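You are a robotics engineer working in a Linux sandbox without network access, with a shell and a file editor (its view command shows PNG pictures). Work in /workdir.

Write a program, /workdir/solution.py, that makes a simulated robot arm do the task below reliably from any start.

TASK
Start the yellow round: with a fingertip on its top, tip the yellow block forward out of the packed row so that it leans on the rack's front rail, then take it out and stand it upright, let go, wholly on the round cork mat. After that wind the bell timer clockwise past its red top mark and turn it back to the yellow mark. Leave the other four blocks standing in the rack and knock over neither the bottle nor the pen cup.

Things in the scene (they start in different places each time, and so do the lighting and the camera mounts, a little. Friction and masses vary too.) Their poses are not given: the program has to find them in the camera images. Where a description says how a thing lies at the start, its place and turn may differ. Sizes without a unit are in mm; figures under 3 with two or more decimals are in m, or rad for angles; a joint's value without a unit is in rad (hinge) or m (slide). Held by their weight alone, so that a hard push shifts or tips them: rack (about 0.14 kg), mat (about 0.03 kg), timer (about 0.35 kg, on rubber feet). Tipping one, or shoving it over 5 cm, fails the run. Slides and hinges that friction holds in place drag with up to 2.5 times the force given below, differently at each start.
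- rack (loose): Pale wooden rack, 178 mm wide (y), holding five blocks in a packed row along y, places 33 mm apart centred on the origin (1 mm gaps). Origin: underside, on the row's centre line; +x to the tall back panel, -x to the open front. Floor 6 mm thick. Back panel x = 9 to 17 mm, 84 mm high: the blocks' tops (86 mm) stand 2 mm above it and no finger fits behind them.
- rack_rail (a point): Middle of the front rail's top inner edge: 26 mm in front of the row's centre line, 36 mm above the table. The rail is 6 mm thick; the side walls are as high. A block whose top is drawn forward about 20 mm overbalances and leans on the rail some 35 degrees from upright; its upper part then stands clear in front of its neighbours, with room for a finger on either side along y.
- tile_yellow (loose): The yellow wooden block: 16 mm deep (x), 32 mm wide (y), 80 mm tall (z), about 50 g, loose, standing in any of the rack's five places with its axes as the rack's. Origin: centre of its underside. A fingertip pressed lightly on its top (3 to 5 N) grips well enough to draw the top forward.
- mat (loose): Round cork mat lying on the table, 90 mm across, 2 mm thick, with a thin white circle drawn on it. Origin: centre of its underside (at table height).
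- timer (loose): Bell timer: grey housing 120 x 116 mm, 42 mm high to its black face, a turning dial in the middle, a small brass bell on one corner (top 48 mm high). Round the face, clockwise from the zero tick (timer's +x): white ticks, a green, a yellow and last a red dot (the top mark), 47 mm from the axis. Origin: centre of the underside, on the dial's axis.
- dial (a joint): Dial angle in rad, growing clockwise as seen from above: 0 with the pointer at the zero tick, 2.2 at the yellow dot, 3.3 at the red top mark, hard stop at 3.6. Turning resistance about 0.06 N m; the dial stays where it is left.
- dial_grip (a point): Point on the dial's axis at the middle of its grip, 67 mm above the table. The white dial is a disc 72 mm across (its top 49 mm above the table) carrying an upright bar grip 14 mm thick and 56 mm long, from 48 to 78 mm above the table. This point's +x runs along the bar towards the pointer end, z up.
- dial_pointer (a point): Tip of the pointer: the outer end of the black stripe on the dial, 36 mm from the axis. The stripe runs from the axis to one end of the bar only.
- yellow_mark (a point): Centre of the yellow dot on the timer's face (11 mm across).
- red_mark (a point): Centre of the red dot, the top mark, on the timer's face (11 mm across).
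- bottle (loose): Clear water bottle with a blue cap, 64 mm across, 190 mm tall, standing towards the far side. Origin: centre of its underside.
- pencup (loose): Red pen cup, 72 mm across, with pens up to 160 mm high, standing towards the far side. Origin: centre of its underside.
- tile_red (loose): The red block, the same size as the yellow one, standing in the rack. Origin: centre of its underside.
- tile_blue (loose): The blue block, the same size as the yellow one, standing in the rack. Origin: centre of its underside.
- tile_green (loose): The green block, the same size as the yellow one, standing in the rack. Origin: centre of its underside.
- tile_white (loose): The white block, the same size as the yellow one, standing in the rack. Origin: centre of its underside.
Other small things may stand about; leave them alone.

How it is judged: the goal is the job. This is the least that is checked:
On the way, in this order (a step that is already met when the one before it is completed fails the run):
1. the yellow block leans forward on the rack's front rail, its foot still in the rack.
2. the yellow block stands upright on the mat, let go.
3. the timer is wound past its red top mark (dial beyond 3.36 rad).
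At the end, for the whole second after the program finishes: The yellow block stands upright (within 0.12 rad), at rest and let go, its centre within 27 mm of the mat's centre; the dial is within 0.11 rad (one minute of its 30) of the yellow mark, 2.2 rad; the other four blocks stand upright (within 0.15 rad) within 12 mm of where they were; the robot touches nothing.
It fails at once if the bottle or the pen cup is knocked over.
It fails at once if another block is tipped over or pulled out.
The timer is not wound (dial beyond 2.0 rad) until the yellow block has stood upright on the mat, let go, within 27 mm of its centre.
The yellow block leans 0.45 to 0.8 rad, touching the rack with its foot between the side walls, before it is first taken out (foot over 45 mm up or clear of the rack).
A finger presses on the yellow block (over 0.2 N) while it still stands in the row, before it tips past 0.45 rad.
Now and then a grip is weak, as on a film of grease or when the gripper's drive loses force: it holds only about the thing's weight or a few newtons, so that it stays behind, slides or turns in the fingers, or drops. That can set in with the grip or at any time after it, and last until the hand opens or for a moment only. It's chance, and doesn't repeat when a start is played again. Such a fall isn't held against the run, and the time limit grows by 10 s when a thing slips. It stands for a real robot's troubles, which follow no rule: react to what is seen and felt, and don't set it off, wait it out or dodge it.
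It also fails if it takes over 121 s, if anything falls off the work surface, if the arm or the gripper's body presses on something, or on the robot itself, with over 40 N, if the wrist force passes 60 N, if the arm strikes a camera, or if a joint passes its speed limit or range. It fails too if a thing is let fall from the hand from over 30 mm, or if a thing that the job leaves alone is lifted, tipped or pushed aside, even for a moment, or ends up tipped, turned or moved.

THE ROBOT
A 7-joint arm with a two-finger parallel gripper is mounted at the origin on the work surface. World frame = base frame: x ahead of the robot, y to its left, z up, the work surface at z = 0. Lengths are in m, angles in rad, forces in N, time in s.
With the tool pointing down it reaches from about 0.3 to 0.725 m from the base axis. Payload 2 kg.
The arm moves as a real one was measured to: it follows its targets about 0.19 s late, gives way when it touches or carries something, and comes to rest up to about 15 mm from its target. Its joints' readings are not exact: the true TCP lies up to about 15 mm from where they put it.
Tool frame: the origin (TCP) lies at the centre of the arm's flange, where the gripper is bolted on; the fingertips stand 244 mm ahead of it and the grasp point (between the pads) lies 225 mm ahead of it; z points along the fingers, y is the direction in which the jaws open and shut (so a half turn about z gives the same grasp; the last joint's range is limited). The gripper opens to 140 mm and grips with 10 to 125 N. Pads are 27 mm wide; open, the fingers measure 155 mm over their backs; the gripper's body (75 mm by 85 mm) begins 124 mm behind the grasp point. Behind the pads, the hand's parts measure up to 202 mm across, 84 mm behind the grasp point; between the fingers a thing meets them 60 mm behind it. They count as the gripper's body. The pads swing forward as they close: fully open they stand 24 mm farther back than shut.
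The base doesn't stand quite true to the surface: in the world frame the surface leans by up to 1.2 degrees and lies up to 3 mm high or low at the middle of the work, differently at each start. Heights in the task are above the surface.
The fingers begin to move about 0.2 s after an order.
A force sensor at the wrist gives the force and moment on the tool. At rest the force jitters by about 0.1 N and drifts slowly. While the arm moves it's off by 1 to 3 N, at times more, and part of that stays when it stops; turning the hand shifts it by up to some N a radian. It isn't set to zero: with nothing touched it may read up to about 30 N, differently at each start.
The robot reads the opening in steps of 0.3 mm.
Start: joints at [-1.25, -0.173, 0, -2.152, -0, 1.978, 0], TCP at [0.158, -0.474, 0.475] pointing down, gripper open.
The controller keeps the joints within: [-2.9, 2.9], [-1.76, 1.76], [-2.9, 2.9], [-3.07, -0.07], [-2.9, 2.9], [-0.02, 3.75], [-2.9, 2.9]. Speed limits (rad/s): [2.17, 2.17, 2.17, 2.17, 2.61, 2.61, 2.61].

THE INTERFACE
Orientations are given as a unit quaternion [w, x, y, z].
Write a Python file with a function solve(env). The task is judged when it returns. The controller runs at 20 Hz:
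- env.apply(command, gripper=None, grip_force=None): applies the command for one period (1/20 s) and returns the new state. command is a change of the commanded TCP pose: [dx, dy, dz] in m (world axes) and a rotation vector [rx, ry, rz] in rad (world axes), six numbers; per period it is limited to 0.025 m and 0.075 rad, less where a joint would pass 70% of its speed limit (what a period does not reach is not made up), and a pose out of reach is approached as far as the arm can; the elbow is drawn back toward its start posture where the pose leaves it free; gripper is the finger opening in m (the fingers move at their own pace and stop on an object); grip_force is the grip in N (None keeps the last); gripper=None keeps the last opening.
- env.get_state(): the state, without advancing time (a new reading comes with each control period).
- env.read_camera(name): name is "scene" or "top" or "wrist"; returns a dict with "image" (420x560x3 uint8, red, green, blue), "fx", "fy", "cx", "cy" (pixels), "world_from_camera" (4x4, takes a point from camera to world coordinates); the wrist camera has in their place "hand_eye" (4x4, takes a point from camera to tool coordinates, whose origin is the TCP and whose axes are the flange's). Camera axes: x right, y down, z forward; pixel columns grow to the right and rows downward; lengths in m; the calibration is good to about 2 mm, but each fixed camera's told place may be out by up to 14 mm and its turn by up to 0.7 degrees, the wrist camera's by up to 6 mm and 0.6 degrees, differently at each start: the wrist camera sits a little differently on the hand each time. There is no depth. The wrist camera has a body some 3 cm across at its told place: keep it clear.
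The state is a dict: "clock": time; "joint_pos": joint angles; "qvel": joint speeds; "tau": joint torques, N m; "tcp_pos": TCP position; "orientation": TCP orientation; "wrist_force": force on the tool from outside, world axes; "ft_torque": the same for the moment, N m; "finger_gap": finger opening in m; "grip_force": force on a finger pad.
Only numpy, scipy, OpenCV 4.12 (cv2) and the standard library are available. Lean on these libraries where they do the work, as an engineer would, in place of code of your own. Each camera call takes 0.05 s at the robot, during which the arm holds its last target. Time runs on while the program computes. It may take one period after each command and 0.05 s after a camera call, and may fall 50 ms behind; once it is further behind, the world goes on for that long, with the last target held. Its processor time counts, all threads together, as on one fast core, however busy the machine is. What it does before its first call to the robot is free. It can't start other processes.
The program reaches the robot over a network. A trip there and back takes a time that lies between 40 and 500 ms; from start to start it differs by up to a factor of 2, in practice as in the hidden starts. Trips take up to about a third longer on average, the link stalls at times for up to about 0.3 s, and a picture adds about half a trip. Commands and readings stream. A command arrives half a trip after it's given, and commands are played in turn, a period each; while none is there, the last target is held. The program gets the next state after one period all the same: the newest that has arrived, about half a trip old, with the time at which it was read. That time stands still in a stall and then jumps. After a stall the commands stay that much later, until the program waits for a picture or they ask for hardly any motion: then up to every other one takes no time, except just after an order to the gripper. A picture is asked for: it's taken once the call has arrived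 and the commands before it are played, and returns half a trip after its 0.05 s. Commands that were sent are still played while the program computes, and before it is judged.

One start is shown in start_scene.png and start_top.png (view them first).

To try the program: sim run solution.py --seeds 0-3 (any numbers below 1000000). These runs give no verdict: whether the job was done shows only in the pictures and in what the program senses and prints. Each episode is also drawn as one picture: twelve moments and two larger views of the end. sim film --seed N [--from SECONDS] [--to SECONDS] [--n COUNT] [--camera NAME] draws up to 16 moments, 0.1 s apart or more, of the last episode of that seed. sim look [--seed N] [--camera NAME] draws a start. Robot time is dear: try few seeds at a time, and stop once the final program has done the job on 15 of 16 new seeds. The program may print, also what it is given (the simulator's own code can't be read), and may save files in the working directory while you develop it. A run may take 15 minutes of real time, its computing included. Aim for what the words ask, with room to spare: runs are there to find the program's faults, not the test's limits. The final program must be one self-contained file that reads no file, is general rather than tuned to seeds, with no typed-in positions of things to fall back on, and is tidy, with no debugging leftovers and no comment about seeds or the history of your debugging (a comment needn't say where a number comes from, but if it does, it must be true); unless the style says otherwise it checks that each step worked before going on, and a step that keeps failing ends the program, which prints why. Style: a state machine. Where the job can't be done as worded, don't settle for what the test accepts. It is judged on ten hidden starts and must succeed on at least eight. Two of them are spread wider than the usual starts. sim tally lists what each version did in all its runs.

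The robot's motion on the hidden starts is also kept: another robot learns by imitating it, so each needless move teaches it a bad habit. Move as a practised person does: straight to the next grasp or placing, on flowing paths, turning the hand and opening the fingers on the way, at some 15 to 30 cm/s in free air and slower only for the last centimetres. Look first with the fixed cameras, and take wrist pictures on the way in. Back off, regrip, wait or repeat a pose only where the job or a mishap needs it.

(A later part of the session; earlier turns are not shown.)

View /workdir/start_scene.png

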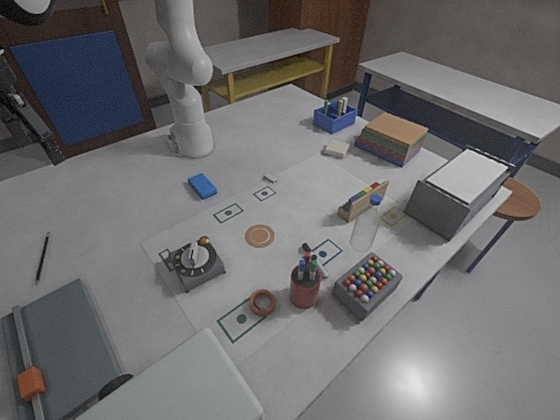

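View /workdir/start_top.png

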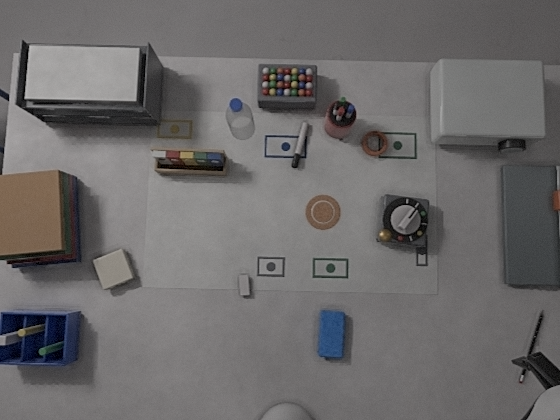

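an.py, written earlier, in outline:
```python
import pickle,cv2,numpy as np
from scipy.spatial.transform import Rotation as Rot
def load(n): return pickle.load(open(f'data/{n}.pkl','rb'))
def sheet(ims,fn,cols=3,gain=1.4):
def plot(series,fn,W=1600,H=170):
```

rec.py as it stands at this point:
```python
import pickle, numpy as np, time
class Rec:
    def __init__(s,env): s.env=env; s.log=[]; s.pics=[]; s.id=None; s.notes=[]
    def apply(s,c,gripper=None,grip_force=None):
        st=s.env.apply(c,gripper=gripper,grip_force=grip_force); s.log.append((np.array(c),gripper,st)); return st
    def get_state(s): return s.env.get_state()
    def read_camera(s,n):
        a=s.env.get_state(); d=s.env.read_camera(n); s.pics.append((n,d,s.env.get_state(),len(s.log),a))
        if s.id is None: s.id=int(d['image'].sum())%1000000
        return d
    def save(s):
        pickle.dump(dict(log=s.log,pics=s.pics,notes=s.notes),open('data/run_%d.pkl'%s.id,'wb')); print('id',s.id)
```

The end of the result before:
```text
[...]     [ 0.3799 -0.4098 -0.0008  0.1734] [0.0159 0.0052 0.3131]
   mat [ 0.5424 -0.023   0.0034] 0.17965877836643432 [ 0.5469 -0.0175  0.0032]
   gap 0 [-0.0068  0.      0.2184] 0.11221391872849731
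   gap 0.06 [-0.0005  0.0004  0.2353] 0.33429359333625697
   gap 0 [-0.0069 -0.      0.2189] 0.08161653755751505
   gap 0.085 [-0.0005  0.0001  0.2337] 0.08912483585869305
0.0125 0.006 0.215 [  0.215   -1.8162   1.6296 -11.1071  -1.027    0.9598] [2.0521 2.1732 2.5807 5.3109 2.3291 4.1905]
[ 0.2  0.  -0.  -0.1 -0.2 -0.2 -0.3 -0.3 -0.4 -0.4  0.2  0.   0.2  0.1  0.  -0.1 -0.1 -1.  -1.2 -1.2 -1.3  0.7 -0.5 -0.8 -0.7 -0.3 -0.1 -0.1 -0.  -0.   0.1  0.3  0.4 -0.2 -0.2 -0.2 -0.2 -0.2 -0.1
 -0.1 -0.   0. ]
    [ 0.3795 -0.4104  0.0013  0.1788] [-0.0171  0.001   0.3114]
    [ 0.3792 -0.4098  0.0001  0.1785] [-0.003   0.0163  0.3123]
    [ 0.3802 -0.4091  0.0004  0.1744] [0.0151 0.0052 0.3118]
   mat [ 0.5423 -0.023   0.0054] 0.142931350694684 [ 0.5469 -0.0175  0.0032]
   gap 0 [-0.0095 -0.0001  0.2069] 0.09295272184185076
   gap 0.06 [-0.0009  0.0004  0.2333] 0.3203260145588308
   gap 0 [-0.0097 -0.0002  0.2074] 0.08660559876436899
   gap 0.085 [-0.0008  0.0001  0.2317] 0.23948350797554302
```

```bash
cd /workdir; cat > t3.py <<'E'
from an import *
from scipy.signal import lfilter
r=load('p1_2');t,tip,ct,g=traces(r,'m1.png')
ok=np.ones(len(t),bool)
for p in r['pics']: ok[p[3]:p[3]+14]=False
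ok[300:460]=False
best=[]
for a in (0,.3,.5,.6,.7,.75,.8):
  for D in np.arange(3,15,.5):
    m=lfilter([1-a],[1,-a],ct-ct[0],axis=0)+ct[0];i=np.arange(len(t))
    m=np.stack([np.interp(i-D,i,m[:,k]) for k in range(3)],1)
    best.append((np.sqrt(((tip-m)[ok]**2).sum(1).mean()),a,D,m))
best.sort(key=lambda b:b[0]);print([b[:3] for b in best[:8]])
e=np.clip((tip-best[0][3])*1e3,-12,12)
plot([('e',t,e),('tip',t,tip)],'m1.png',H=350)
E
python3 t3.py
```

View /workdir/m1.png

```text
[(np.float64(0.006342397751282639), 0, np.float64(8.0)), (np.float64(0.0063538348578932105), 0.3, np.float64(8.0)), (np.float64(0.006387165210571597), 0.5, np.float64(7.0)), (np.float64(0.0064690335240825125), 0.6, np.float64(6.5)), (np.float64(0.006477780192070215), 0, np.float64(8.5)), (np.float64(0.006479896531202446), 0.3, np.float64(7.5)), (np.float64(0.006513639852965649), 0.5, np.float64(7.5)), (np.float64(0.006535500570425149), 0.7, np.float64(6.0))]
```

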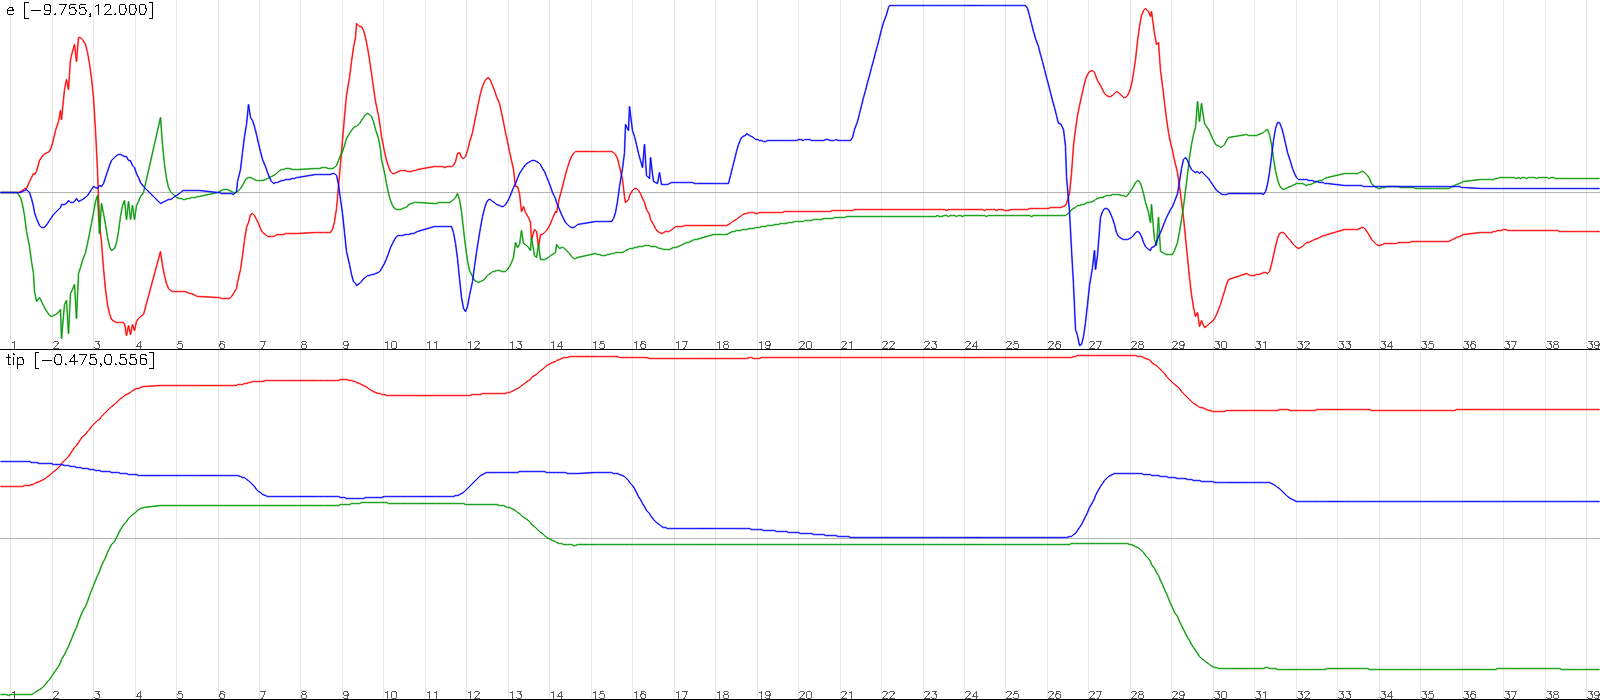

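```bash
cd /workdir; cat > solution.py <<'E'
"""Tip the yellow block out of its rack, stand it on the cork mat, then set the bell timer.

The fixed cameras give a first map, the wrist camera measures each thing on the way in, and
touch ends the last millimetres.  A hand pose is (x, y, z, yaw, roll, pitch) of the point
where the shut fingertips meet; with all angles zero the hand points down, jaws along y.
"""
import itertools
from collections import Counter, deque

import cv2
import numpy as np
from scipy.ndimage import convolve1d
from scipy.optimize import least_squares
from scipy.spatial.transform import Rotation

# Robot
PERIOD = 0.05
ARM_LAG = 0.19
TIP = 0.244                   # flange to the shut fingertips
PAD_HALF_WIDTH = 0.0135
REACH = (0.31, 0.69)          # comfortable shoulder-to-wrist distances
WRIST_RANGE = 2.6             # comfortable travel of the last joint, either way
FAST, NEAR, SLOW = 0.25, 0.08, 0.03
TURN_RATE = 1.1
LEVER = 0.15                  # length that weighs an angle against a distance

# Things
BLOCK = np.array([0.016, 0.032, 0.080])
COLOURS = ("yellow", "red", "green", "blue", "white")
SLOTS = (np.arange(5) - 2) * 0.033
RACK_FLOOR, ROW_TOP = 0.006, 0.086
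RAIL_X, RAIL_TOP = -0.026, 0.036
MAT_RADIUS, MAT_TOP = 0.045, 0.002
FACE_TOP, MARK_RADIUS = 0.042, 0.047
BAR_TOP, BAR_LENGTH, BAR_THICKNESS = 0.078, 0.056, 0.014
DOTS = {"green": 1.1, "yellow": 2.2, "red": 3.3}
TICKS = (0.0, 0.55, 1.65, 2.75)

# Job
PRESS = 4.0                   # fingertip force on the block's top
DRAW = 0.034                  # how far the fingertip draws the top forward
GRASP_DEPTH = 0.027           # fingertips below the block's top
BLOCK_OPENING = 0.062
WOUND, WIND_TO, SET_TO = 3.40, 3.49, DOTS["yellow"]

UP = np.array([0.0, 0.0, 1.0])
DOWNWARD = np.diag([1.0, -1.0, -1.0])


class Failure(Exception):
    """The job cannot go on."""


# ---------------------------------------------------------------- geometry

def frame(position=(0, 0, 0), rotation=np.eye(3)):
    result = np.eye(4)
    result[:3, :3], result[:3, 3] = rotation, position
    return result


def placed(x):
    """Frame from a position followed by up to three angles: yaw, roll and forward lean."""
    yaw, roll, lean = np.r_[x[3:6], 0, 0, 0][:3]
    return frame(x[:3], Rotation.from_euler("ZXY", [yaw, roll, -lean]).as_matrix())


def pose_of(transform, near_yaw=0.0):
    """Inverse of placed(), with the yaw taken within half a turn of near_yaw."""
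    yaw, roll, lean = Rotation.from_matrix(transform[:3, :3]).as_euler("ZXY")
    return np.r_[transform[:3, 3], near_yaw + wrap(yaw - near_yaw), roll, -lean]


def moved(pose, shift):
    return pose + np.r_[shift, 0, 0, 0]


def transform(matrix, points):
    return np.asarray(points) @ matrix[:3, :3].T + matrix[:3, 3]


def wrap(angle):
    return (angle + np.pi) % (2 * np.pi) - np.pi


def polar(radius, angle, z=0.0):
    return np.stack(np.broadcast_arrays(radius * np.cos(angle), radius * np.sin(angle), z), -1)


def combinations(*axes):
    return np.stack(np.meshgrid(*axes, indexing="ij"), -1).reshape(-1, len(axes))


def spread(points, guesses):
    """Model points as placed by each guess (x, y, z, yaw)."""
    cos, sin = np.cos(guesses[:, 3:4]), np.sin(guesses[:, 3:4])
    x, y, z = np.asarray(points).T
    return np.stack([cos * x - sin * y, sin * x + cos * y, z + 0 * cos], -1) + guesses[:, None, :3]


FLANGE = frame([0, 0, TIP], DOWNWARD)     # the flange in the hand's frame


def pad_setback(gap):
    """How far the fingertips stand behind their shut place at this opening."""
    return 0.1 - np.sqrt(0.1 ** 2 - (gap / 2 - 0.004) ** 2)


# ---------------------------------------------------------------- pictures

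class View:
    """A white-balanced picture and the pose of its camera."""

    def __init__(self, shot, pose):
        self.focal = np.array([shot["fx"], shot["fy"]])
        self.centre = np.array([shot["cx"], shot["cy"]])
        self.pose = pose
        rgb = shot["image"].astype(np.float32)
        some = rgb[::6, ::6].reshape(-1, 3)
        level = some.mean(1)
        grey = some[(np.ptp(some, axis=1) < 0.25 * level) & (level >= np.median(level))]
        self.rgb = rgb / np.median(grey, axis=0)
        self.clear = np.ones(rgb.shape[:2], np.float32)

    def project(self, points):
        local = (np.asarray(points) - self.pose[:3, 3]) @ self.pose[:3, :3]
        return local[..., :2] / np.maximum(local[..., 2:], 1e-3) * self.focal + self.centre

    def hide(self, corners):
        """Mark the outline of a convex body as blocking the view."""
        cv2.fillConvexPoly(self.clear, cv2.convexHull(np.int32(self.project(corners))), 0.0)

    @staticmethod
    def read(image, pixels):
        flat = pixels.astype(np.float32).reshape(-1, pixels.shape[-2], 2)
        values = cv2.remap(image, flat, None, cv2.INTER_LINEAR)
        return values.reshape(pixels.shape[:-1] + image.shape[2:])

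    def colours(self, points):
        return self.read(self.rgb, self.project(points))

    def shows(self, points, colour):
        """How much each point looks the given colour, from 0 to 1; 0 where it is hidden."""
        return self.read(likeness(self.rgb, colour) * self.clear, self.project(points))


def likeness(rgb, colour):
    r, g, b = np.moveaxis(rgb, -1, 0)
    level = (r + g + b) / 3 + 0.1
    excess = {
        "red": lambda: r - np.maximum(g, b) - 2 * np.abs(g - b),
        "green": lambda: 2 * (g - np.maximum(r, 0.9 * b)),
        "blue": lambda: b - np.maximum(r, g),
        "yellow": lambda: 2 * g - r - b - 3 * np.maximum(g - r, 0),
        "wood": lambda: 3 * np.minimum(r - g, g - b),
        "white": lambda: level - 0.55 - 2 * np.abs(r - b) - 2 * np.abs(g - b),
        "black": lambda: 0.75 - level,
    }[colour]()
    return np.clip(excess / level / 0.4, 0, 1)


# ---------------------------------------------------------------- first map, from the fixed cameras

CELL = 0.003
PLAN = np.dstack(np.meshgrid(np.arange(0.2, 0.9, CELL), np.arange(-0.55, 0.55, CELL), 0.0, indexing="ij"))
ORDERS = np.array(list(itertools.permutations(range(5))))


def ring_mean(plan, inner, outer):
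    n = int(outer / CELL) + 1
    radius = np.hypot(*np.mgrid[-n:n + 1, -n:n + 1]) * CELL
    kernel = np.float32((radius >= inner) & (radius <= outer))
    return cv2.filter2D(plan, -1, kernel / kernel.sum())


def nearby(plan, distance):
    return cv2.dilate(plan, np.ones((2 * int(distance / CELL) + 1,) * 2))


def best_place(score, least, name):
    if score.max() < least:
        raise Failure(f"the {name} is not to be seen")
    return PLAN[np.unravel_index(score.argmax(), score.shape)].copy()


def match_rack(view, guesses):
    """The guess that best shows five colours in a wooden rack: (pose, yellow's slot, score)."""
    tops = spread(combinations(SLOTS, [-0.004, 0.004], [-0.011, 0.011]) @ [[0, 1, 0], [1, 0, 0], [0, 1, 0]]
                  + ROW_TOP * UP, guesses)
    seen = view.colours(tops)
    match = np.stack([likeness(seen, colour).reshape(-1, 5, 4).mean(2) for colour in COLOURS], -1)
    wood = spread(np.r_[combinations([0.013], SLOTS, [0.084]), combinations([-0.029], SLOTS, [RAIL_TOP])], guesses)
    wooden = 2 * likeness(view.colours(wood), "wood").mean(1)
    short = np.argsort(match.max(1).sum(1) + wooden)[-50:]
    totals = match[short][:, np.arange(5), ORDERS].sum(-1) + wooden[short, None]
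    best, order = np.unravel_index(totals.argmax(), totals.shape)
    return guesses[short[best]], list(ORDERS[order]).index(0), totals.max()


def find_rack(top):
    tops = PLAN + ROW_TOP * UP
    blue = ring_mean(top.shows(tops, "blue"), 0, 0.012)
    spots = PLAN[(blue == nearby(blue, 0.009)) & (blue > 0.15) & (nearby(top.shows(tops, "wood"), 0.04) > 0.3)]
    yaw, slot = combinations(np.arange(-1.2, 1.2, 0.05), SLOTS).T
    guesses = np.concatenate([np.c_[spot - polar(slot, yaw + np.pi / 2), yaw] for spot in spots] or [np.zeros((1, 4))])
    rough = match_rack(top, guesses)[0]
    shifts = np.arange(-0.006, 0.007, 0.002)
    pose, slot, score = match_rack(top, rough + combinations(shifts, shifts, [0], np.arange(-0.06, 0.07, 0.02)))
    if score < 3:
        raise Failure("the rack is not to be seen")
    return pose, slot


def find_mat(top):
    cork = top.shows(PLAN, "wood")
    filled = np.minimum(ring_mean(cork, 0, 0.02), ring_mean(cork, 0.032, 0.043))
    return best_place(filled - ring_mean(cork, 0.049, 0.06), 0.4, "mat")


def find_timer(top):
    """The timer's pose (x, y, z, yaw) and its dial's angle."""
    grey = np.minimum(top.colours(PLAN + 0.045 * UP).mean(-1), 1.1)
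    disc = np.minimum(ring_mean(grey, 0, 0.02), ring_mean(grey, 0.02, 0.033))
    dots = np.minimum(*(nearby(top.shows(PLAN + FACE_TOP * UP, colour), 0.06) for colour in ("red", "green")))
    centre = best_place((disc - ring_mean(grey, 0.040, 0.054)) * (dots > 0.2), 0.2, "timer")
    pose = match_timer(top, np.r_[centre, 0] + combinations([0], [0], [0], np.arange(-np.pi, np.pi, 0.03)))
    return pose, match_dial(top, placed(pose))


def match_timer(view, guesses):
    marks = [(colour, [angle]) for colour, angle in DOTS.items()] + [("white", TICKS)]
    score = sum(view.shows(spread(polar(MARK_RADIUS, -np.array(angles), FACE_TOP), guesses), colour).mean(1)
                for colour, angles in marks)
    around = np.arange(0, 2 * np.pi, 0.4)
    score += view.shows(spread(polar(0.040, around, FACE_TOP), guesses), "black").mean(1)
    score += view.shows(spread(polar(0.033, around, 0.049), guesses), "white").mean(1)
    return guesses[score.argmax()]


def match_dial(view, timer):
    """Dial angle at which the bar's top shows a dark stripe between bright margins."""
    angles = np.arange(-0.4, 4.0, 0.02)
    guesses = np.c_[np.zeros((len(angles), 3)), -angles]
    left, stripe, right = (
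        view.colours(transform(timer, spread(combinations(np.arange(0.005, 0.025, 0.002), [y], [BAR_TOP]), guesses)))
        .mean(-1) for y in (-0.005, 0, 0.005))
    return angles[(np.minimum(left, right) - stripe).mean(1).argmax()]


def find_bottle(top, scene):
    cap = top.shows(PLAN + 0.188 * UP, "blue")
    from_side = nearby(ring_mean(scene.shows(PLAN + 0.183 * UP, "blue"), 0, 0.012), 0.04)
    return best_place((ring_mean(cap, 0, 0.014) - 2 * ring_mean(cap, 0.022, 0.032)) * from_side, 0.1, "bottle")


def find_pen_cup(top, scene):
    wall = ring_mean(top.shows(PLAN + 0.06 * UP, "red"), 0.025, 0.04)
    from_side = nearby(ring_mean(scene.shows(PLAN + 0.04 * UP, "red"), 0, 0.035), 0.02)
    return best_place(wall * from_side, 0.03, "pen cup")


# ---------------------------------------------------------------- close measurement by model edges

def polyline(corners, step=0.002):
    """Edge samples (point, direction) along a chain of corners."""
    samples = []
    for start, end in zip(np.array(corners[:-1]), np.array(corners[1:])):
        length = np.linalg.norm(end - start)
        count = max(2, int(length / step))
        points = start + (np.arange(count)[:, None] + 0.5) / count * (end - start)
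        samples.append(np.stack([points, np.tile((end - start) / length, (count, 1))], 1))
    return np.concatenate(samples)


def rim(centre, radius, count):
    angles = np.linspace(0, 2 * np.pi, count, endpoint=False)
    return np.stack([centre + polar(radius, angles), polar(1.0, angles + np.pi / 2)], 1)


def carried(matrix, edges):
    return np.stack([transform(matrix, edges[:, 0]), edges[:, 1] @ matrix[:3, :3].T], 1)


def any_change(step):
    return np.linalg.norm(step, axis=-1) / np.sqrt(3)


def brightening(step):
    return step.mean(-1)


def seek_edges(view, edges, reach, contrast):
    """The strongest picture edge across each model edge: its pixel, its normal, and whether it is usable."""
    pixels = view.project(edges[:, 0])
    along = view.project(edges[:, 0] + 1e-4 * edges[:, 1]) - pixels
    along /= np.linalg.norm(along, axis=1, keepdims=True)
    normal = along[:, ::-1] * [1, -1]
    offsets = np.arange(-reach - 1, reach + 1.1, 0.5)
    scan = pixels[:, None] + offsets[:, None] * normal[:, None]
    profile = np.mean([view.read(view.rgb, scan + k * along[:, None]) for k in (-1, 0, 1)], 0)
    strength, offsets = contrast(profile[:, 4:] - profile[:, :-4]), offsets[2:-2]
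    peak = np.argmax(strength * (1 - 0.4 * (offsets / reach) ** 2), 1).clip(1, len(offsets) - 2)
    before, at, after = (strength[np.arange(len(peak)), peak + k] for k in (-1, 0, 1))
    shift = offsets[peak] + 0.5 * np.clip((before - after) / (2 * np.minimum(before - 2 * at + after, -1e-6)), -1, 1)
    usable = (at > 0.04) & (view.read(view.clear, scan).min(1) > 0.99)
    return pixels + shift[:, None] * normal, normal, usable


def fit_edges(view, model, start, doubt, reaches=(6, 3, 2), contrast=any_change):
    """Fit model(x) -> edges to the picture; returns x and the share of the visible edges that agree."""
    x, doubt = np.array(start, float), np.array(doubt)
    for reach in reaches:
        found, normal, usable = seek_edges(view, model(x), reach, contrast)

        def misses(x):
            return ((view.project(model(x)[usable, 0]) - found[usable]) * normal[usable]).sum(1)

        x = least_squares(lambda x: np.r_[misses(x), (x - start) / doubt], x, x_scale=doubt, max_nfev=6,
                          loss="soft_l1" if reach > 3 else "cauchy", f_scale=max(0.7, reach / 5)).x
    visible = view.read(view.clear, view.project(model(x)[:, 0])).sum()
    return x, np.sum(np.abs(misses(x)) < 1) / max(visible, 0.25 * len(usable))


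def calibrate_wrist(shot):
    """Correct the told hand-eye pose by the outline of the fully open pads."""
    told = shot["hand_eye"]
    half, inner, outer, end = 0.0128, 0.07, 0.0765, 0.217
    pads = np.concatenate([
        polyline([[-half, s * outer, end - 0.045], [-half, s * outer, end], [-half, s * inner, end],
                  [half, s * inner, end], [half, s * inner, end - 0.02]][::s]) for s in (1, -1)])
    in_camera = carried(np.linalg.inv(told), pads)
    error, agreement = fit_edges(View(shot, np.eye(4)), lambda x: carried(placed(x), in_camera), np.zeros(6),
                                 [0.004] * 3 + [0.004, 0.002, 0.002], (16, 8, 4, 2), brightening)
    return told @ np.linalg.inv(placed(error)) if agreement > 0.45 else told


def rack_edges(slots):
    """Edges of the rack, and of the blocks in the given slots, that show from above its front."""
    chains = [[[0.009, -0.089, 0.084], [0.017, -0.089, 0.084], [0.017, 0.089, 0.084], [0.009, 0.089, 0.084]],
              [[-0.012, -0.089, RAIL_TOP], [-0.032, -0.089, RAIL_TOP], [-0.032, 0.089, RAIL_TOP],
               [-0.012, 0.089, RAIL_TOP]],
              [[RAIL_X, -0.08, RAIL_TOP], [RAIL_X, 0.08, RAIL_TOP]]]
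    for y in SLOTS[slots]:
        left, right = y + 0.0163, y - 0.0163
        chains += [[[-0.008, left, 0.05], [-0.008, left, ROW_TOP], [0.008, left, ROW_TOP], [0.008, right, ROW_TOP],
                    [-0.008, right, ROW_TOP], [-0.008, right, 0.05]],
                   [[-0.008, left, ROW_TOP], [-0.008, right, ROW_TOP]]]
    return np.concatenate([polyline(chain, 0.004) for chain in chains])


def measure_rack(view, guess, slots):
    edges = rack_edges(slots)
    return fit_edges(view, lambda x: carried(placed(x), edges), guess, [0.01] * 3 + [0.05, 0.01, 0.01], (7, 4, 2))


def leaning_block(slot, lean):
    """The yellow block's frame in the rack when it leans forward, its front no farther than the rail."""
    toe = max(-BLOCK[0] / 2, RAIL_X + (RAIL_TOP - RACK_FLOOR) * np.tan(lean))
    return placed([toe, SLOTS[slot], RACK_FLOOR, 0, 0, lean]) @ frame([BLOCK[0] / 2, 0, 0])


def measure_lean(view, rack, slot):
    """The frame of the yellow block in its slot, its lean, and how yellow that place looks."""
    leans = np.arange(0, 0.82, 0.02)
    top = combinations([-0.006, 0, 0.006], [-0.01, 0, 0.01], [BLOCK[2]])
    beyond = top * [0.3, 1, 1] + [0.013, 0, 0]
    yellow = view.shows(np.array([transform(rack @ leaning_block(slot, lean), np.r_[top, beyond]) for lean in leans]),
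                        "yellow")
    inside, outside = yellow[:, :len(top)].mean(1), yellow[:, len(top):].mean(1)
    best = np.argmax(inside - outside)
    x, y, z = BLOCK * [0.5, 0.5, 1]
    edges = np.concatenate([polyline([[-x, y, 0.04], [-x, y, z], [x, y, z], [x, -y, z], [-x, -y, z], [-x, -y, 0.04]]),
                            polyline([[-x, y, z], [-x, -y, z]])])

    def block(p):
        return rack @ frame(p[:3]) @ leaning_block(slot, p[5]) @ placed([0, 0, 0, p[3], p[4]])

    fitted, agreement = fit_edges(view, lambda p: carried(block(p), edges), [0, 0, 0, 0, 0, leans[best]],
                                  [0.0005, 0.001, 0.0005, 0.02, 0.01, 0.05], (5, 3, 2))
    return block(fitted), fitted[5], inside[best]


def measure_mat(view, guess):
    shifts = np.arange(-0.03, 0.031, 0.003)
    guesses = np.r_[guess, 0] + combinations(shifts, shifts, [-0.012, 0, 0.012], [0])
    around = np.arange(0, 2 * np.pi, 0.2)
    inside, outside = (view.shows(spread(polar(MAT_RADIUS + d, around, MAT_TOP), guesses), "wood").mean(1)
                       for d in (-0.003, 0.003))
    edges = rim(MAT_TOP * UP, MAT_RADIUS, 100)
    return fit_edges(view, lambda x: carried(frame(x), edges), guesses[np.argmax(inside - outside), :3], [0.01] * 3)


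def measure_timer(view, guess):
    """The timer's pose, its dial's angle, and how well the picture agrees with them."""
    shifts = np.arange(-0.03, 0.031, 0.004)
    rough = match_timer(view, guess[:4] + combinations(shifts, shifts, [0], np.arange(-0.3, 0.31, 0.1)))
    shifts = np.arange(-0.004, 0.005, 0.002)
    rough = match_timer(view, rough + combinations(shifts, shifts, np.arange(-0.02, 0.021, 0.01),
                                                   np.arange(-0.09, 0.1, 0.03)))
    tick = [polyline([[0.042, y, FACE_TOP], [0.052, y, FACE_TOP]]) for y in (-0.0016, 0.0016)]
    face = np.concatenate([rim(polar(MARK_RADIUS, -angle, FACE_TOP), 0.0055, 16) for angle in DOTS.values()]
                          + [carried(placed([0, 0, 0, -angle]), side) for angle in TICKS for side in tick])
    stripe = polyline([[0.026, -0.0025, BAR_TOP], [0, -0.0025, BAR_TOP], [0, 0.0025, BAR_TOP],
                       [0.026, 0.0025, BAR_TOP]], 0.0015)
    pose, _ = fit_edges(view, lambda x: carried(placed(x), face), rough, [0.004, 0.004, 0.01, 0.1], (4, 2))

    def model(x):
        return carried(placed(x), np.concatenate([face, carried(placed([0, 0, 0, -x[6]]), stripe)]))

    fitted, agreement = fit_edges(view, model, np.r_[pose, 0, 0, match_dial(view, placed(pose))],
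                                  [0.004, 0.004, 0.01, 0.1, 0.008, 0.008, 0.1], (3, 2))
    return fitted[:6], fitted[6], agreement


# ---------------------------------------------------------------- the arm

WEIGHTS = np.array([1, 1, 1, LEVER, LEVER, LEVER])
ALL_AXES = np.ones(6)
NOT_HEIGHT = np.array([1, 1, 0, 1, 1, 1])


class Arm:
    """Streams smooth paths and trims away the error that joint friction leaves."""

    def __init__(self, env):
        self.env = env
        self.state = env.get_state()
        self.target = self.sent = pose_of(self.hand(), self.state["joint_pos"][0])
        self.trim = np.zeros(6)
        self.history = deque([(self.target, self.trim)] * 40, maxlen=40)
        self.picture_times = []
        self.hand_eye = None
        self.opening = self.grip = None

    def hand(self):
        rotation = Rotation.from_quat(self.state["orientation"], scalar_first=True)
        return frame(self.state["tcp_pos"], rotation.as_matrix()) @ np.linalg.inv(FLANGE)

    def pose(self):
        return pose_of(self.hand(), self.target[3])

    @property
    def gap(self):
        return self.state["finger_gap"]

    @property
    def delay(self):
        """Periods from a command to the reading that shows it; a picture takes one and a half trips."""
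        trip = (np.median(self.picture_times) - PERIOD) / 1.5
        return int(np.clip(round((trip + ARM_LAG) / PERIOD), 5, 20))

    def shoot(self, camera):
        asked = self.env.get_state()["clock"]
        shot = self.env.read_camera(camera)
        self.state = self.env.get_state()
        self.picture_times.append(self.state["clock"] - asked)
        self.history.extend([(self.target, self.trim)] * self.delay)
        return shot

    def look(self, camera="wrist"):
        shot = self.shoot(camera)
        if camera != "wrist":
            return View(shot, shot["world_from_camera"])
        view = View(shot, self.hand() @ FLANGE @ self.hand_eye)
        half, back = self.gap / 2, pad_setback(self.gap)
        for side in (1, -1):
            pad = combinations([-0.015, 0.015], [half - 0.001, half + 0.009], [back, back + 0.065])
            links = np.r_[combinations([-0.018, 0.018], [half + 0.004, half + 0.035], [back + 0.06]),
                          combinations([-0.018, 0.018], [0.006, 0.075], [0.17])]
            for part in (pad, links):
                view.hide(transform(self.hand(), part * [1, side, 1]))
        return view

    def step(self, target, trimmed=ALL_AXES):
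        wanted = target + self.trim
        old, new = placed(self.sent) @ FLANGE, placed(wanted) @ FLANGE
        turn = Rotation.from_matrix(new[:3, :3] @ old[:3, :3].T).as_rotvec()
        clock = self.state["clock"]
        self.state = self.env.apply(np.r_[new[:3, 3] - old[:3, 3], turn], gripper=self.opening, grip_force=self.grip)
        self.target, self.sent = target, wanted
        self.history.append((target, self.trim))
        if self.state["clock"] > clock:
            self.update_trim(trimmed)

    def update_trim(self, axes):
        """Compare the hand with the nearest point of the path it should have reached by now."""
        delay = self.delay
        path = np.array([target for target, _ in self.history])[-delay - 8:-delay + 3] * WEIGHTS
        here, legs = self.pose() * WEIGHTS, np.diff(path, axis=0)
        share = np.clip(((here - path[:-1]) * legs).sum(1) / ((legs ** 2).sum(1) + 1e-12), 0, 1)
        errors = here - path[:-1] - share[:, None] * legs
        error = errors[np.linalg.norm(errors, axis=1).argmin()] / WEIGHTS
        gain = 0.2 / (1 + (np.linalg.norm(legs, axis=1).max() / PERIOD / 0.12) ** 2)
        change = gain * (self.history[-delay][1] - error - self.trim)
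        self.trim = self.trim + axes * np.clip(change, -0.001 / WEIGHTS, 0.001 / WEIGHTS)

    def follow(self, legs, until=None, trimmed=ALL_AXES):
        """Flow through (pose, speed) waypoints; returns False if until() cut the path short."""
        poses, times = [self.target], [0.0]
        for pose, speed in legs:
            change = pose - poses[-1]
            flange = (placed(pose) - placed(poses[-1])) @ FLANGE[:, 3]
            times.append(times[-1] + max(np.linalg.norm(change[:3]) / speed, np.linalg.norm(flange) / FAST,
                                         np.linalg.norm(change[3:]) / TURN_RATE, 1e-6))
            poses.append(pose)
        window = np.hanning(11)
        clock = np.arange(-3, times[-1] / PERIOD + 5) * PERIOD
        samples = np.stack([np.interp(clock, times, values) for values in np.transpose(poses)], 1)
        for target in convolve1d(samples, window / window.sum(), axis=0, mode="nearest"):
            self.step(target, trimmed)
            if until and until():
                return False
        return True

    def hold(self, seconds, until=None, trimmed=ALL_AXES):
        for _ in range(round(seconds / PERIOD)):
            if until and until():
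                return True
            self.step(self.target, trimmed)
        return False

    def settle(self, tolerance, seconds=1.2):
        """Let the hand catch up with its target; depth along the fingers may be further out."""
        def there():
            error = (self.pose() - self.target)[:3] @ placed(self.target)[:3, :3]
            return np.all(np.abs(error) < [2 * tolerance, tolerance, 0.005])
        self.hold(seconds, there)

    def set_jaws(self, opening, grip=None):
        self.opening, self.grip = opening, grip

    def close_on(self, width, grip):
        """Shut the jaws; True if they stop on something of this width."""
        self.set_jaws(0.0, grip)
        gaps = deque(maxlen=3)

        def stopped():
            gaps.append(self.gap)
            return self.gap < width - 0.006 or (len(gaps) == 3 and np.ptp(gaps) < 0.0005 and self.gap < width + 0.004)
        self.hold(2.0, stopped)
        return abs(self.gap - width) < 0.005

    def release(self, opening):
        self.set_jaws(opening)
        start = self.gap
        self.hold(2.0, lambda: self.gap > min(start + 0.004, opening - 0.002), trimmed=0)

    def touch_down(self, expected, overrun, felt):
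        """Go down to the expected pose and creep on until felt(); returns the height there, or None."""
        creep = 0.008 / (self.delay * PERIOD + 0.25)
        legs = [(moved(expected, 0.015 * UP), NEAR), (moved(expected, 0.001 * UP), SLOW),
                (moved(expected, -overrun * UP), creep)]
        if self.follow(legs, felt, NOT_HEIGHT) and not self.hold(0.6, felt, NOT_HEIGHT):
            return None
        return self.pose()[2]


# ---------------------------------------------------------------- planning

def wrist_reach(pose):
    """Distance from the shoulder to the wrist for a hand pose."""
    hand = placed(pose)
    axis = hand[:3, 2]
    arm = transform(hand, [0, 0, TIP + 0.107]) - 0.333 * UP
    outward = arm - axis * (arm @ axis)
    return np.linalg.norm(arm - 0.088 * outward / np.linalg.norm(outward))


def last_joint(pose):
    return np.arctan2(pose[1], pose[0]) - pose[3]


def hand_spheres(gap):
    """Spheres (x, y, z, radius) that cover the hand, its camera and the arm's wrist."""
    half = gap / 2
    finger = [(half + 0.004, 0.014, 0.014), (half + 0.004, 0.04, 0.015), (half + 0.014, 0.07, 0.02),
              (0.5 * half + 0.033, 0.103, 0.022), (0.3 * half + 0.042, 0.135, 0.024)]
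    return np.array([[0, side * y, z, radius] for y, z, radius in finger for side in (1, -1)]
                    + [[0, 0, 0.17, 0.05], [0, 0, 0.22, 0.05], [-0.076, 0, 0.225, 0.025], [0, 0, 0.3, 0.07]])


def clearance(pose, spheres, posts):
    """Least distance between the spheres at a hand pose and upright posts (x, y, radius, height)."""
    centres = transform(placed(pose), spheres[:, :3])[:, None]
    aside = np.maximum(np.linalg.norm(centres[..., :2] - posts[:, :2], axis=-1) - posts[:, 2], 0)
    above = np.maximum(centres[..., 2] - posts[:, 3], 0)
    return (np.hypot(aside, above) - spheres[:, 3:]).min()


def route(start, goal, spheres, posts, margin=0.025):
    """Waypoints of the flattest arch from start to goal that keeps clear of the posts."""
    share = np.linspace(0, 1, 17)[1:, None]
    inward = -(start + goal)[:2] / np.linalg.norm((start + goal)[:2])
    ends = [min(margin, clearance(pose, spheres, posts)) for pose in (start, goal)]
    needed = np.minimum(np.minimum(ends[0] + 0.1 * share, ends[1] + 0.1 * (1 - share)), margin)[:, 0] - 0.002
    options = []
    for lift, swerve in sorted(combinations([0, 0.03, 0.06, 0.1, 0.16], [0, 0.04, 0.09]).tolist(), key=sum):
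        bulge = np.r_[swerve * inward, lift, 0, 0, 0]
        path = start + share * (goal - start) + np.sin(np.pi * share) ** 0.7 * bulge
        shortfall = max(least - clearance(pose, spheres, posts) for pose, least in zip(path, needed))
        options.append((shortfall, path))
        if shortfall <= 0:
            break
    return [(pose, FAST) for pose in min(options, key=lambda option: option[0])[1]]


# ---------------------------------------------------------------- the job

class Job:
    """State machine: each state acts, checks the result and returns the next state."""

    TRIES = 5

    def __init__(self, env):
        self.arm = Arm(env)

    def run(self):
        state, visits = self.survey, Counter()
        while state:
            visits[state.__name__] += 1
            if visits[state.__name__] > self.TRIES:
                raise Failure(f"{state.__name__} keeps failing")
            self.say(state.__name__)
            state = state()

    def say(self, *text):
        print(f"{self.arm.state['clock']:5.1f} s ", *text)

    def posts(self):
        """What stands on the table, as upright cylinders."""
        rack = transform(placed(self.rack), combinations([0.004], np.linspace(-0.08, 0.08, 9), [0]))
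        things = [(self.bottle, 0.035, 0.15), (self.bottle, 0.022, 0.195), (self.pen_cup, 0.048, 0.165),
                  (self.timer, 0.085, 0.05), (self.timer, 0.036, 0.08)] + [(p, 0.016, ROW_TOP) for p in rack]
        return np.array([[p[0], p[1], radius, height + self.rack[2]] for p, radius, height in things])

    def survey(self):
        top, scene = self.arm.look("top"), self.arm.look("scene")
        self.arm.hand_eye = calibrate_wrist(self.arm.shoot("wrist"))
        self.rack, self.slot = find_rack(top)
        self.rack = np.r_[self.rack, 0, 0]
        self.mat = find_mat(top)
        self.timer, self.dial = find_timer(top)
        self.timer = np.r_[self.timer, 0, 0]
        self.bottle, self.pen_cup = find_bottle(top, scene), find_pen_cup(top, scene)
        return self.approach_rack

    def in_rack(self, x, z):
        """Hand pose, square to the rack, in line with the yellow block."""
        return pose_of(placed(self.rack) @ frame([x, SLOTS[self.slot], z]))

    def approach_rack(self):
        arm = self.arm
        arm.set_jaws(0.0, 40)
        arm.follow(route(arm.target, self.in_rack(0.004, ROW_TOP + 0.06), hand_spheres(0), self.posts()))
        arm.hold(0.15)
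        view = arm.look()
        shifts = np.arange(-0.036, 0.037, 0.004)
        rough = match_rack(view, self.rack[:4] + combinations(shifts, shifts, [-0.015, 0, 0.015], [-0.04, 0.04]))[0]
        shifts = np.arange(-0.004, 0.005, 0.002)
        rough, slot, score = match_rack(view, rough + combinations(shifts, shifts, 3 * shifts, 12 * shifts))
        rack, agreement = measure_rack(view, np.r_[rough, 0, 0], range(5))
        self.say("rack", rack.round(4), (rack - self.rack).round(4), slot, self.slot, round(score, 2), round(agreement, 2))
        if score < 3 or agreement < 0.4:
            self.rack[:2] = rough[:2]
            return self.approach_rack
        for thing in (self.mat, self.timer, self.bottle, self.pen_cup):
            thing[:3] += (rack - self.rack)[:3]
        self.rack, self.slot = rack, slot
        return self.tip_block

    def tip_block(self):
        arm = self.arm
        rest = arm.state["wrist_force"][2]

        def pressing():
            return 2 * arm.state["grip_force"]

        on_top = self.in_rack(-0.003, ROW_TOP)
        height = arm.touch_down(on_top, 0.016, lambda: pressing() > 0.5 or arm.state["wrist_force"][2] - rest > 6)
        self.say("touch", height and round(height - on_top[2], 4), (arm.pose() - on_top).round(4))
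        if height is None or abs(height - on_top[2]) > 0.008:
            arm.follow([(moved(on_top, 0.03 * UP), NEAR)])
            return self.approach_rack
        target = on_top.copy()
        target[2] = height - 0.007 - arm.trim[2]
        arm.follow([(target, SLOW)], trimmed=0)
        forward = -placed(self.rack)[:3, 0]
        for drawn in np.arange(0, DRAW, SLOW * PERIOD):
            if drawn < DRAW / 2:
                target[2] += np.clip(pressing() - PRESS, -3, 3) * 0.002 * PERIOD
            arm.step(moved(target, drawn * forward), trimmed=0)
        self.block = placed(self.rack) @ leaning_block(self.slot, 0.58)
        self.lean = 0.58
        pregrasp = self.leaning_grasp(0.05)
        lifted = self.in_rack(-0.003 - DRAW - 0.006, ROW_TOP + 0.014)
        start = arm.state["clock"]

        def open_when_clear():
            if arm.target[2] > lifted[2] - 0.001:
                arm.set_jaws(BLOCK_OPENING)
        arm.follow([(lifted, NEAR), (pregrasp, FAST)], open_when_clear, trimmed=0)
        arm.set_jaws(BLOCK_OPENING)
        return self.grasp_leaning

    def leaning_grasp(self, back=0.0):
        """Hand pose on the leaning block, as nearly along it as the arm can fold, backed off by some way."""
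        for slant in np.arange(0, self.lean + 0.05, 0.05):
            grasp = self.block @ placed([0, 0, BLOCK[2] - GRASP_DEPTH / 2, 0, 0, -slant]) @ frame(-GRASP_DEPTH / 2 * UP)
            if wrist_reach(moved(pose_of(grasp), 0.03 * self.block[:3, 2])) > REACH[0]:
                break
        return pose_of(grasp @ frame(back * UP))

    def grasp_leaning(self):
        arm = self.arm
        arm.hold(0.15)
        view = arm.look()
        rack, agreement = measure_rack(view, self.rack, [slot for slot in range(5) if slot != self.slot])
        self.block, self.lean, yellow = measure_lean(view, placed(rack), self.slot)
        self.say("lean", (rack - self.rack).round(4), round(agreement, 2), round(self.lean, 3), round(yellow, 2))
        self.rack = rack
        if self.lean < 0.45:
            return self.approach_rack
        grasp = self.leaning_grasp()
        arm.follow([(self.leaning_grasp(0.03), NEAR), (grasp, 0.05)])
        arm.settle(0.001)
        self.say("grasp err", (arm.pose() - grasp).round(4))
        if not arm.close_on(BLOCK[1], 30):
            raise Failure("missed")
        self.held = np.linalg.inv(arm.hand()) @ self.block
        return self.carry

    def standing_pose(self, yaw, height=0.0):
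        """Hand pose that stands the held block on the mat, or that much above it."""
        block = placed([*(self.mat + (MAT_TOP + height) * UP), yaw])
        return pose_of(block @ np.linalg.inv(self.held), yaw)

    def carry(self):
        arm = self.arm
        out = placed(self.rack)[:3, :3] @ [-0.45, 0, 1]
        freed, lifted = moved(arm.target, 0.04 * out), moved(arm.target, 0.06 * out)
        block = np.c_[transform(self.held, combinations([0], [0], [0.012, 0.04])), [0.02, 0.02]]
        spheres, posts = np.r_[hand_spheres(BLOCK[1]), block], self.posts()

        def cost(yaw):
            pose = self.standing_pose(yaw)
            cramped = max(0.03 - clearance(pose, hand_spheres(BLOCK_OPENING), posts), 0)
            reach = wrist_reach(pose)
            strain = max(REACH[0] - reach, reach - REACH[1], 0) + max(abs(last_joint(pose)) - WRIST_RANGE, 0)
            return 100 * (cramped + strain) + abs(yaw - lifted[3] - 0.3)
        self.yaw = min(lifted[3] + np.arange(-2.4, 2.5, 0.15), key=cost)
        path = route(lifted, self.standing_pose(self.yaw, 0.035), spheres, posts)
        if not arm.follow([(freed, 0.06), (lifted, 0.12)] + path, lambda: arm.gap < 0.025):
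            arm.hold(1.0)
            arm.look(), arm.look("top"), arm.look("scene")
            raise Failure("dropped")
        return self.stand_block

    def stand_block(self):
        arm = self.arm
        arm.hold(0.15)
        view = arm.look()
        mat, agreement = measure_mat(view, self.mat)
        self.say("mat", (mat - self.mat).round(4), round(agreement, 2))
        self.mat = mat
        forces = deque([arm.state["wrist_force"][2]] * 12, maxlen=12)

        def felt():
            forces.append(arm.state["wrist_force"][2])
            recent = np.array(forces)
            return arm.pose()[2] < standing[2] + 0.01 and recent[-2:].min() - np.median(recent[:-2]) > 1.5
        standing = self.standing_pose(self.yaw)
        height = arm.touch_down(standing, 0.016, felt)
        self.say("touch", height and round(height - standing[2], 4), (arm.pose() - standing).round(4))
        arm.release(BLOCK_OPENING)
        arm.follow([(pose_of(placed(standing) @ frame(0.055 * UP), self.yaw), 0.12)])
        arm.look()
        return self.approach_timer

    def on_dial(self, dial, height=0.0):
        """Hand pose that holds the bar at this dial angle, or that much above it."""
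        hold = placed([0, 0, 0.057 - pad_setback(self.bar_width) + height, self.bar_turn - dial])
        return pose_of(placed(self.timer) @ hold, self.timer[3] + self.bar_turn - dial)

    def approach_timer(self):
        """Choose the grip that lets the last joint make the whole turn, and go above it."""
        arm = self.arm
        start, end = (last_joint(self.timer - [0, 0, 0, dial, 0, 0]) for dial in (self.dial, WIND_TO))
        quarters = [q for q in range(-6, 7) if max(abs(start - q * np.pi / 2), abs(end - q * np.pi / 2)) < WRIST_RANGE]
        quarter = min(quarters, key=lambda q: (q % 2 == 0, q))
        self.bar_turn, self.bar_width = quarter * np.pi / 2, BAR_LENGTH if quarter % 2 else BAR_THICKNESS
        arm.set_jaws(self.bar_width + 0.026)
        posts = np.r_[self.posts(), [[*self.mat[:2], 0.025, self.mat[2] + 0.085]]]
        arm.follow(route(arm.target, self.on_dial(self.dial, 0.055), hand_spheres(arm.opening), posts))
        return self.grasp_dial

    def read_dial(self):
        self.arm.hold(0.15)
        timer, dial, agreement = measure_timer(self.arm.look(), self.timer)
        self.say("timer", (timer - self.timer).round(4), round(dial, 3), round(agreement, 2))
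        self.timer, self.dial = timer, dial

    def grasp_dial(self):
        arm = self.arm
        self.read_dial()
        grasp = self.on_dial(self.dial)
        arm.follow([(self.on_dial(self.dial, 0.03), NEAR), (grasp, 0.05)])
        arm.settle(0.001)
        self.say("grasp err", (arm.pose() - grasp).round(4))
        if not arm.close_on(self.bar_width, 20):
            raise Failure("missed")
        return self.wind

    def turn_dial(self, goal):
        arm = self.arm
        self.bar_turn = arm.pose()[3] - self.timer[3] + self.dial
        angles = np.linspace(self.dial, goal, 12)[1:]
        arm.follow([(self.on_dial(angle), NEAR) for angle in angles])
        self.read_dial()

    def wind(self):
        self.turn_dial(WIND_TO)
        return self.turn_back if self.dial > WOUND else self.wind

    def turn_back(self):
        self.turn_dial(SET_TO)
        return self.let_go if abs(self.dial - SET_TO) < 0.045 else self.turn_back

    def let_go(self):
        self.arm.release(self.bar_width + 0.026)
        self.arm.follow([(self.on_dial(self.dial, 0.06), 0.15)])
        self.read_dial()


def solve(env):
    try:
        Job(env).run()
        print("done")
    except Failure as failure:
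        print("stopped:", failure)
E
cat > dev.py <<'E'
import sys; sys.path.insert(0,'/workdir')
from rec import Rec
import numpy as np
np.set_printoptions(suppress=True,linewidth=200)
NS={}
exec(compile(open('/workdir/solution.py').read(),'solution.py','exec'),NS)
def solve(env):
    env=Rec(env)
    try: NS['solve'](env)
    finally: env.save()
E
cat > t4.py <<'E'
from an import *
from solution import *
import time,glob
for f in sorted(glob.glob('data/s[0-9]*.pkl')):
    d=pickle.load(open(f,'rb'));t=time.process_time()
    v=View(d['top'],d['top']['world_from_camera']);sc=View(d['scene'],d['scene']['world_from_camera'])
    try:
        r,sl=find_rack(v);tm,di=find_timer(v)
        print(f[5:9],r.round(3),sl,find_mat(v)[:2],tm.round(2),round(di,2),find_bottle(v,sc)[:2],find_pen_cup(v,sc)[:2],((calibrate_wrist(d['wrist'])-d['wrist']['hand_eye'])[:3,3]*1e3).round(1),'%.2f'%(time.process_time()-t))
    except Failure as e: print(f,e)
E
python3 t4.py
```

```text
s000 [ 0.57  0.13  0.   -0.22] 3 [0.683 0.113] [ 0.45 -0.21  0.   -0.08] 0.74 [0.704 0.257] [ 0.731 -0.04 ] [-3.5  1.3  1.2] 0.25
s001 [0.508 0.155 0.    0.16 ] 1 [0.584 0.068] [ 0.46 -0.2   0.    0.43] 0.74 [0.701 0.242] [ 0.71  -0.085] [-2.5 -4.   0.4] 0.22
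s002 [ 0.484  0.129  0.    -0.17 ] 1 [ 0.548 -0.016] [ 0.39 -0.4   0.    0.16] 0.76 [0.746 0.257] [ 0.686 -0.19 ] [-4.6  1.7 -1.1] 0.23
s003 [0.596 0.206 0.    0.05 ] 0 [0.569 0.041] [ 0.58 -0.23  0.   -0.08] 0.64 [0.695 0.101] [ 0.722 -0.049] [0.1 0.  2.2] 0.23
s004 [ 0.582  0.221  0.    -0.16 ] 0 [ 0.596 -0.025] [ 0.48 -0.29  0.    0.49] 0.6 [0.698 0.194] [ 0.671 -0.118] [ 1.  0. -5.] 0.23
s005 [ 0.638  0.233  0.    -0.1  ] 1 [ 0.629 -0.091] [ 0.57 -0.32  0.    0.16] 0.34 [0.74 0.23] [ 0.743 -0.025] [ 4.1  1.7 -2.7] 0.23
s006 [ 0.601  0.241  0.    -0.05 ] 0 [ 0.497 -0.034] [ 0.57 -0.16  0.    0.46] 0.94 [0.719 0.257] [ 0.719 -0.181] [0.3 1.7 3.2] 0.23
s007 [ 0.599  0.275  0.    -0.1  ] 4 [ 0.548 -0.091] [ 0.46 -0.28  0.   -0.83] 0.46 [0.731 0.224] [ 0.701 -0.079] [ 0.4 -1.4  0.5] 0.23
s008 [0.456 0.223 0.    0.12 ] 0 [0.611 0.026] [ 0.49 -0.37  0.   -0.32] 0.14 [0.707 0.065] [ 0.725 -0.166] [-1.8 -1.5  0.9] 0.22
s009 [0.68  0.218 0.    0.12 ] 3 [0.572 0.011] [ 0.51 -0.19  0.    0.16] 0.74 [0.674 0.041] [ 0.788 -0.139] [-0.1  2.7  1. ] 0.23
s010 [ 0.596  0.143  0.    -0.14 ] 2 [ 0.488 -0.01 ] [ 0.5  -0.34  0.    0.22] 0.58 [0.752 0.209] [ 0.671 -0.049] [-3.4 -4.  -3.4] 0.24
s011 [ 0.446  0.105  0.    -0.18 ] 1 [ 0.548 -0.079] [ 0.46 -0.35  0.   -0.38] 0.76 [0.683 0.035] [ 0.707 -0.262] [-4.9  2.4 -2.7] 0.23
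s012 [ 0.644  0.264  0.    -0.15 ] 0 [ 0.461 -0.049] [ 0.6  -0.21  0.   -0.29] 0.14 [0.719 0.191] [ 0.734 -0.037] [ 1.5 -0.7  3.6] 0.23
s013 [ 0.594  0.235  0.    -0.12 ] 3 [0.428 0.11 ] [ 0.52 -0.32  0.    0.16] 0.56 [0.758 0.179] [ 0.716 -0.157] [-0.2  3.6  2.1] 0.22
s014 [0.549 0.215 0.    0.13 ] 0 [ 0.443 -0.103] [ 0.56 -0.21  0.    0.25] 0.88 [0.662 0.131] [ 0.707 -0.112] [-2.6  1.3  0.5] 0.24
s015 [ 0.513  0.194  0.    -0.16 ] 1 [0.563 0.05 ] [ 0.49 -0.12  0.   -0.14] 0.38 [0.713 0.158] [ 0.671 -0.088] [ 2.1 -5.5  2.5] 0.22
s016 [ 0.496  0.134  0.    -0.05 ] 3 [ 0.554 -0.148] [ 0.58 -0.27  0.    0.31] 0.72 [0.656 0.104] [ 0.725 -0.241] [-3.4 -0.6  2.5] 0.23
s017 [ 0.523  0.085  0.    -0.05 ] 0 [ 0.419 -0.109] [ 0.5  -0.29  0.   -0.41] 0.32 [0.737 0.215] [ 0.755 -0.124] [ 3.1 -0.4  3.8] 0.25
s018 [ 0.581  0.22   0.    -0.15 ] 4 [0.506 0.041] [ 0.42 -0.21  0.   -0.5 ] 0.88 [0.71  0.215] [ 0.668 -0.112] [-3.7  1.1  3.4] 0.24
s019 [ 0.468  0.155  0.    -0.17 ] 2 [0.623 0.023] [ 0.57 -0.24  0.   -0.17] 0.8 [0.716 0.296] [ 0.707 -0.082] [-1.4 -2.8 -0.5] 0.22
s020 [0.515 0.175 0.    0.02 ] 1 [ 0.491 -0.043] [ 0.48 -0.39  0.   -0.44] 0.66 [0.749 0.185] [ 0.692 -0.154] [-0.1  0.2  2. ] 0.21
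s021 [ 0.57   0.336  0.    -0.2  ] 0 [ 0.515 -0.082] [ 0.58 -0.33  0.   -0.29] 0.56 [0.755 0.047] [ 0.746 -0.127] [1.7 0.8 1. ] 0.20
s022 [0.551 0.185 0.    0.05 ] 2 [0.608 0.023] [ 0.43 -0.3   0.   -0.29] 0.52 [0.707 0.128] [ 0.722 -0.19 ] [-2.1  1.  -2.8] 0.24
s023 [ 0.605  0.226  0.    -0.17 ] 3 [0.512 0.017] [ 0.57 -0.35  0.   -0.41] 0.3 [0.749 0.2  ] [ 0.74  -0.115] [-0.8  1.1  3.8] 0.25
```

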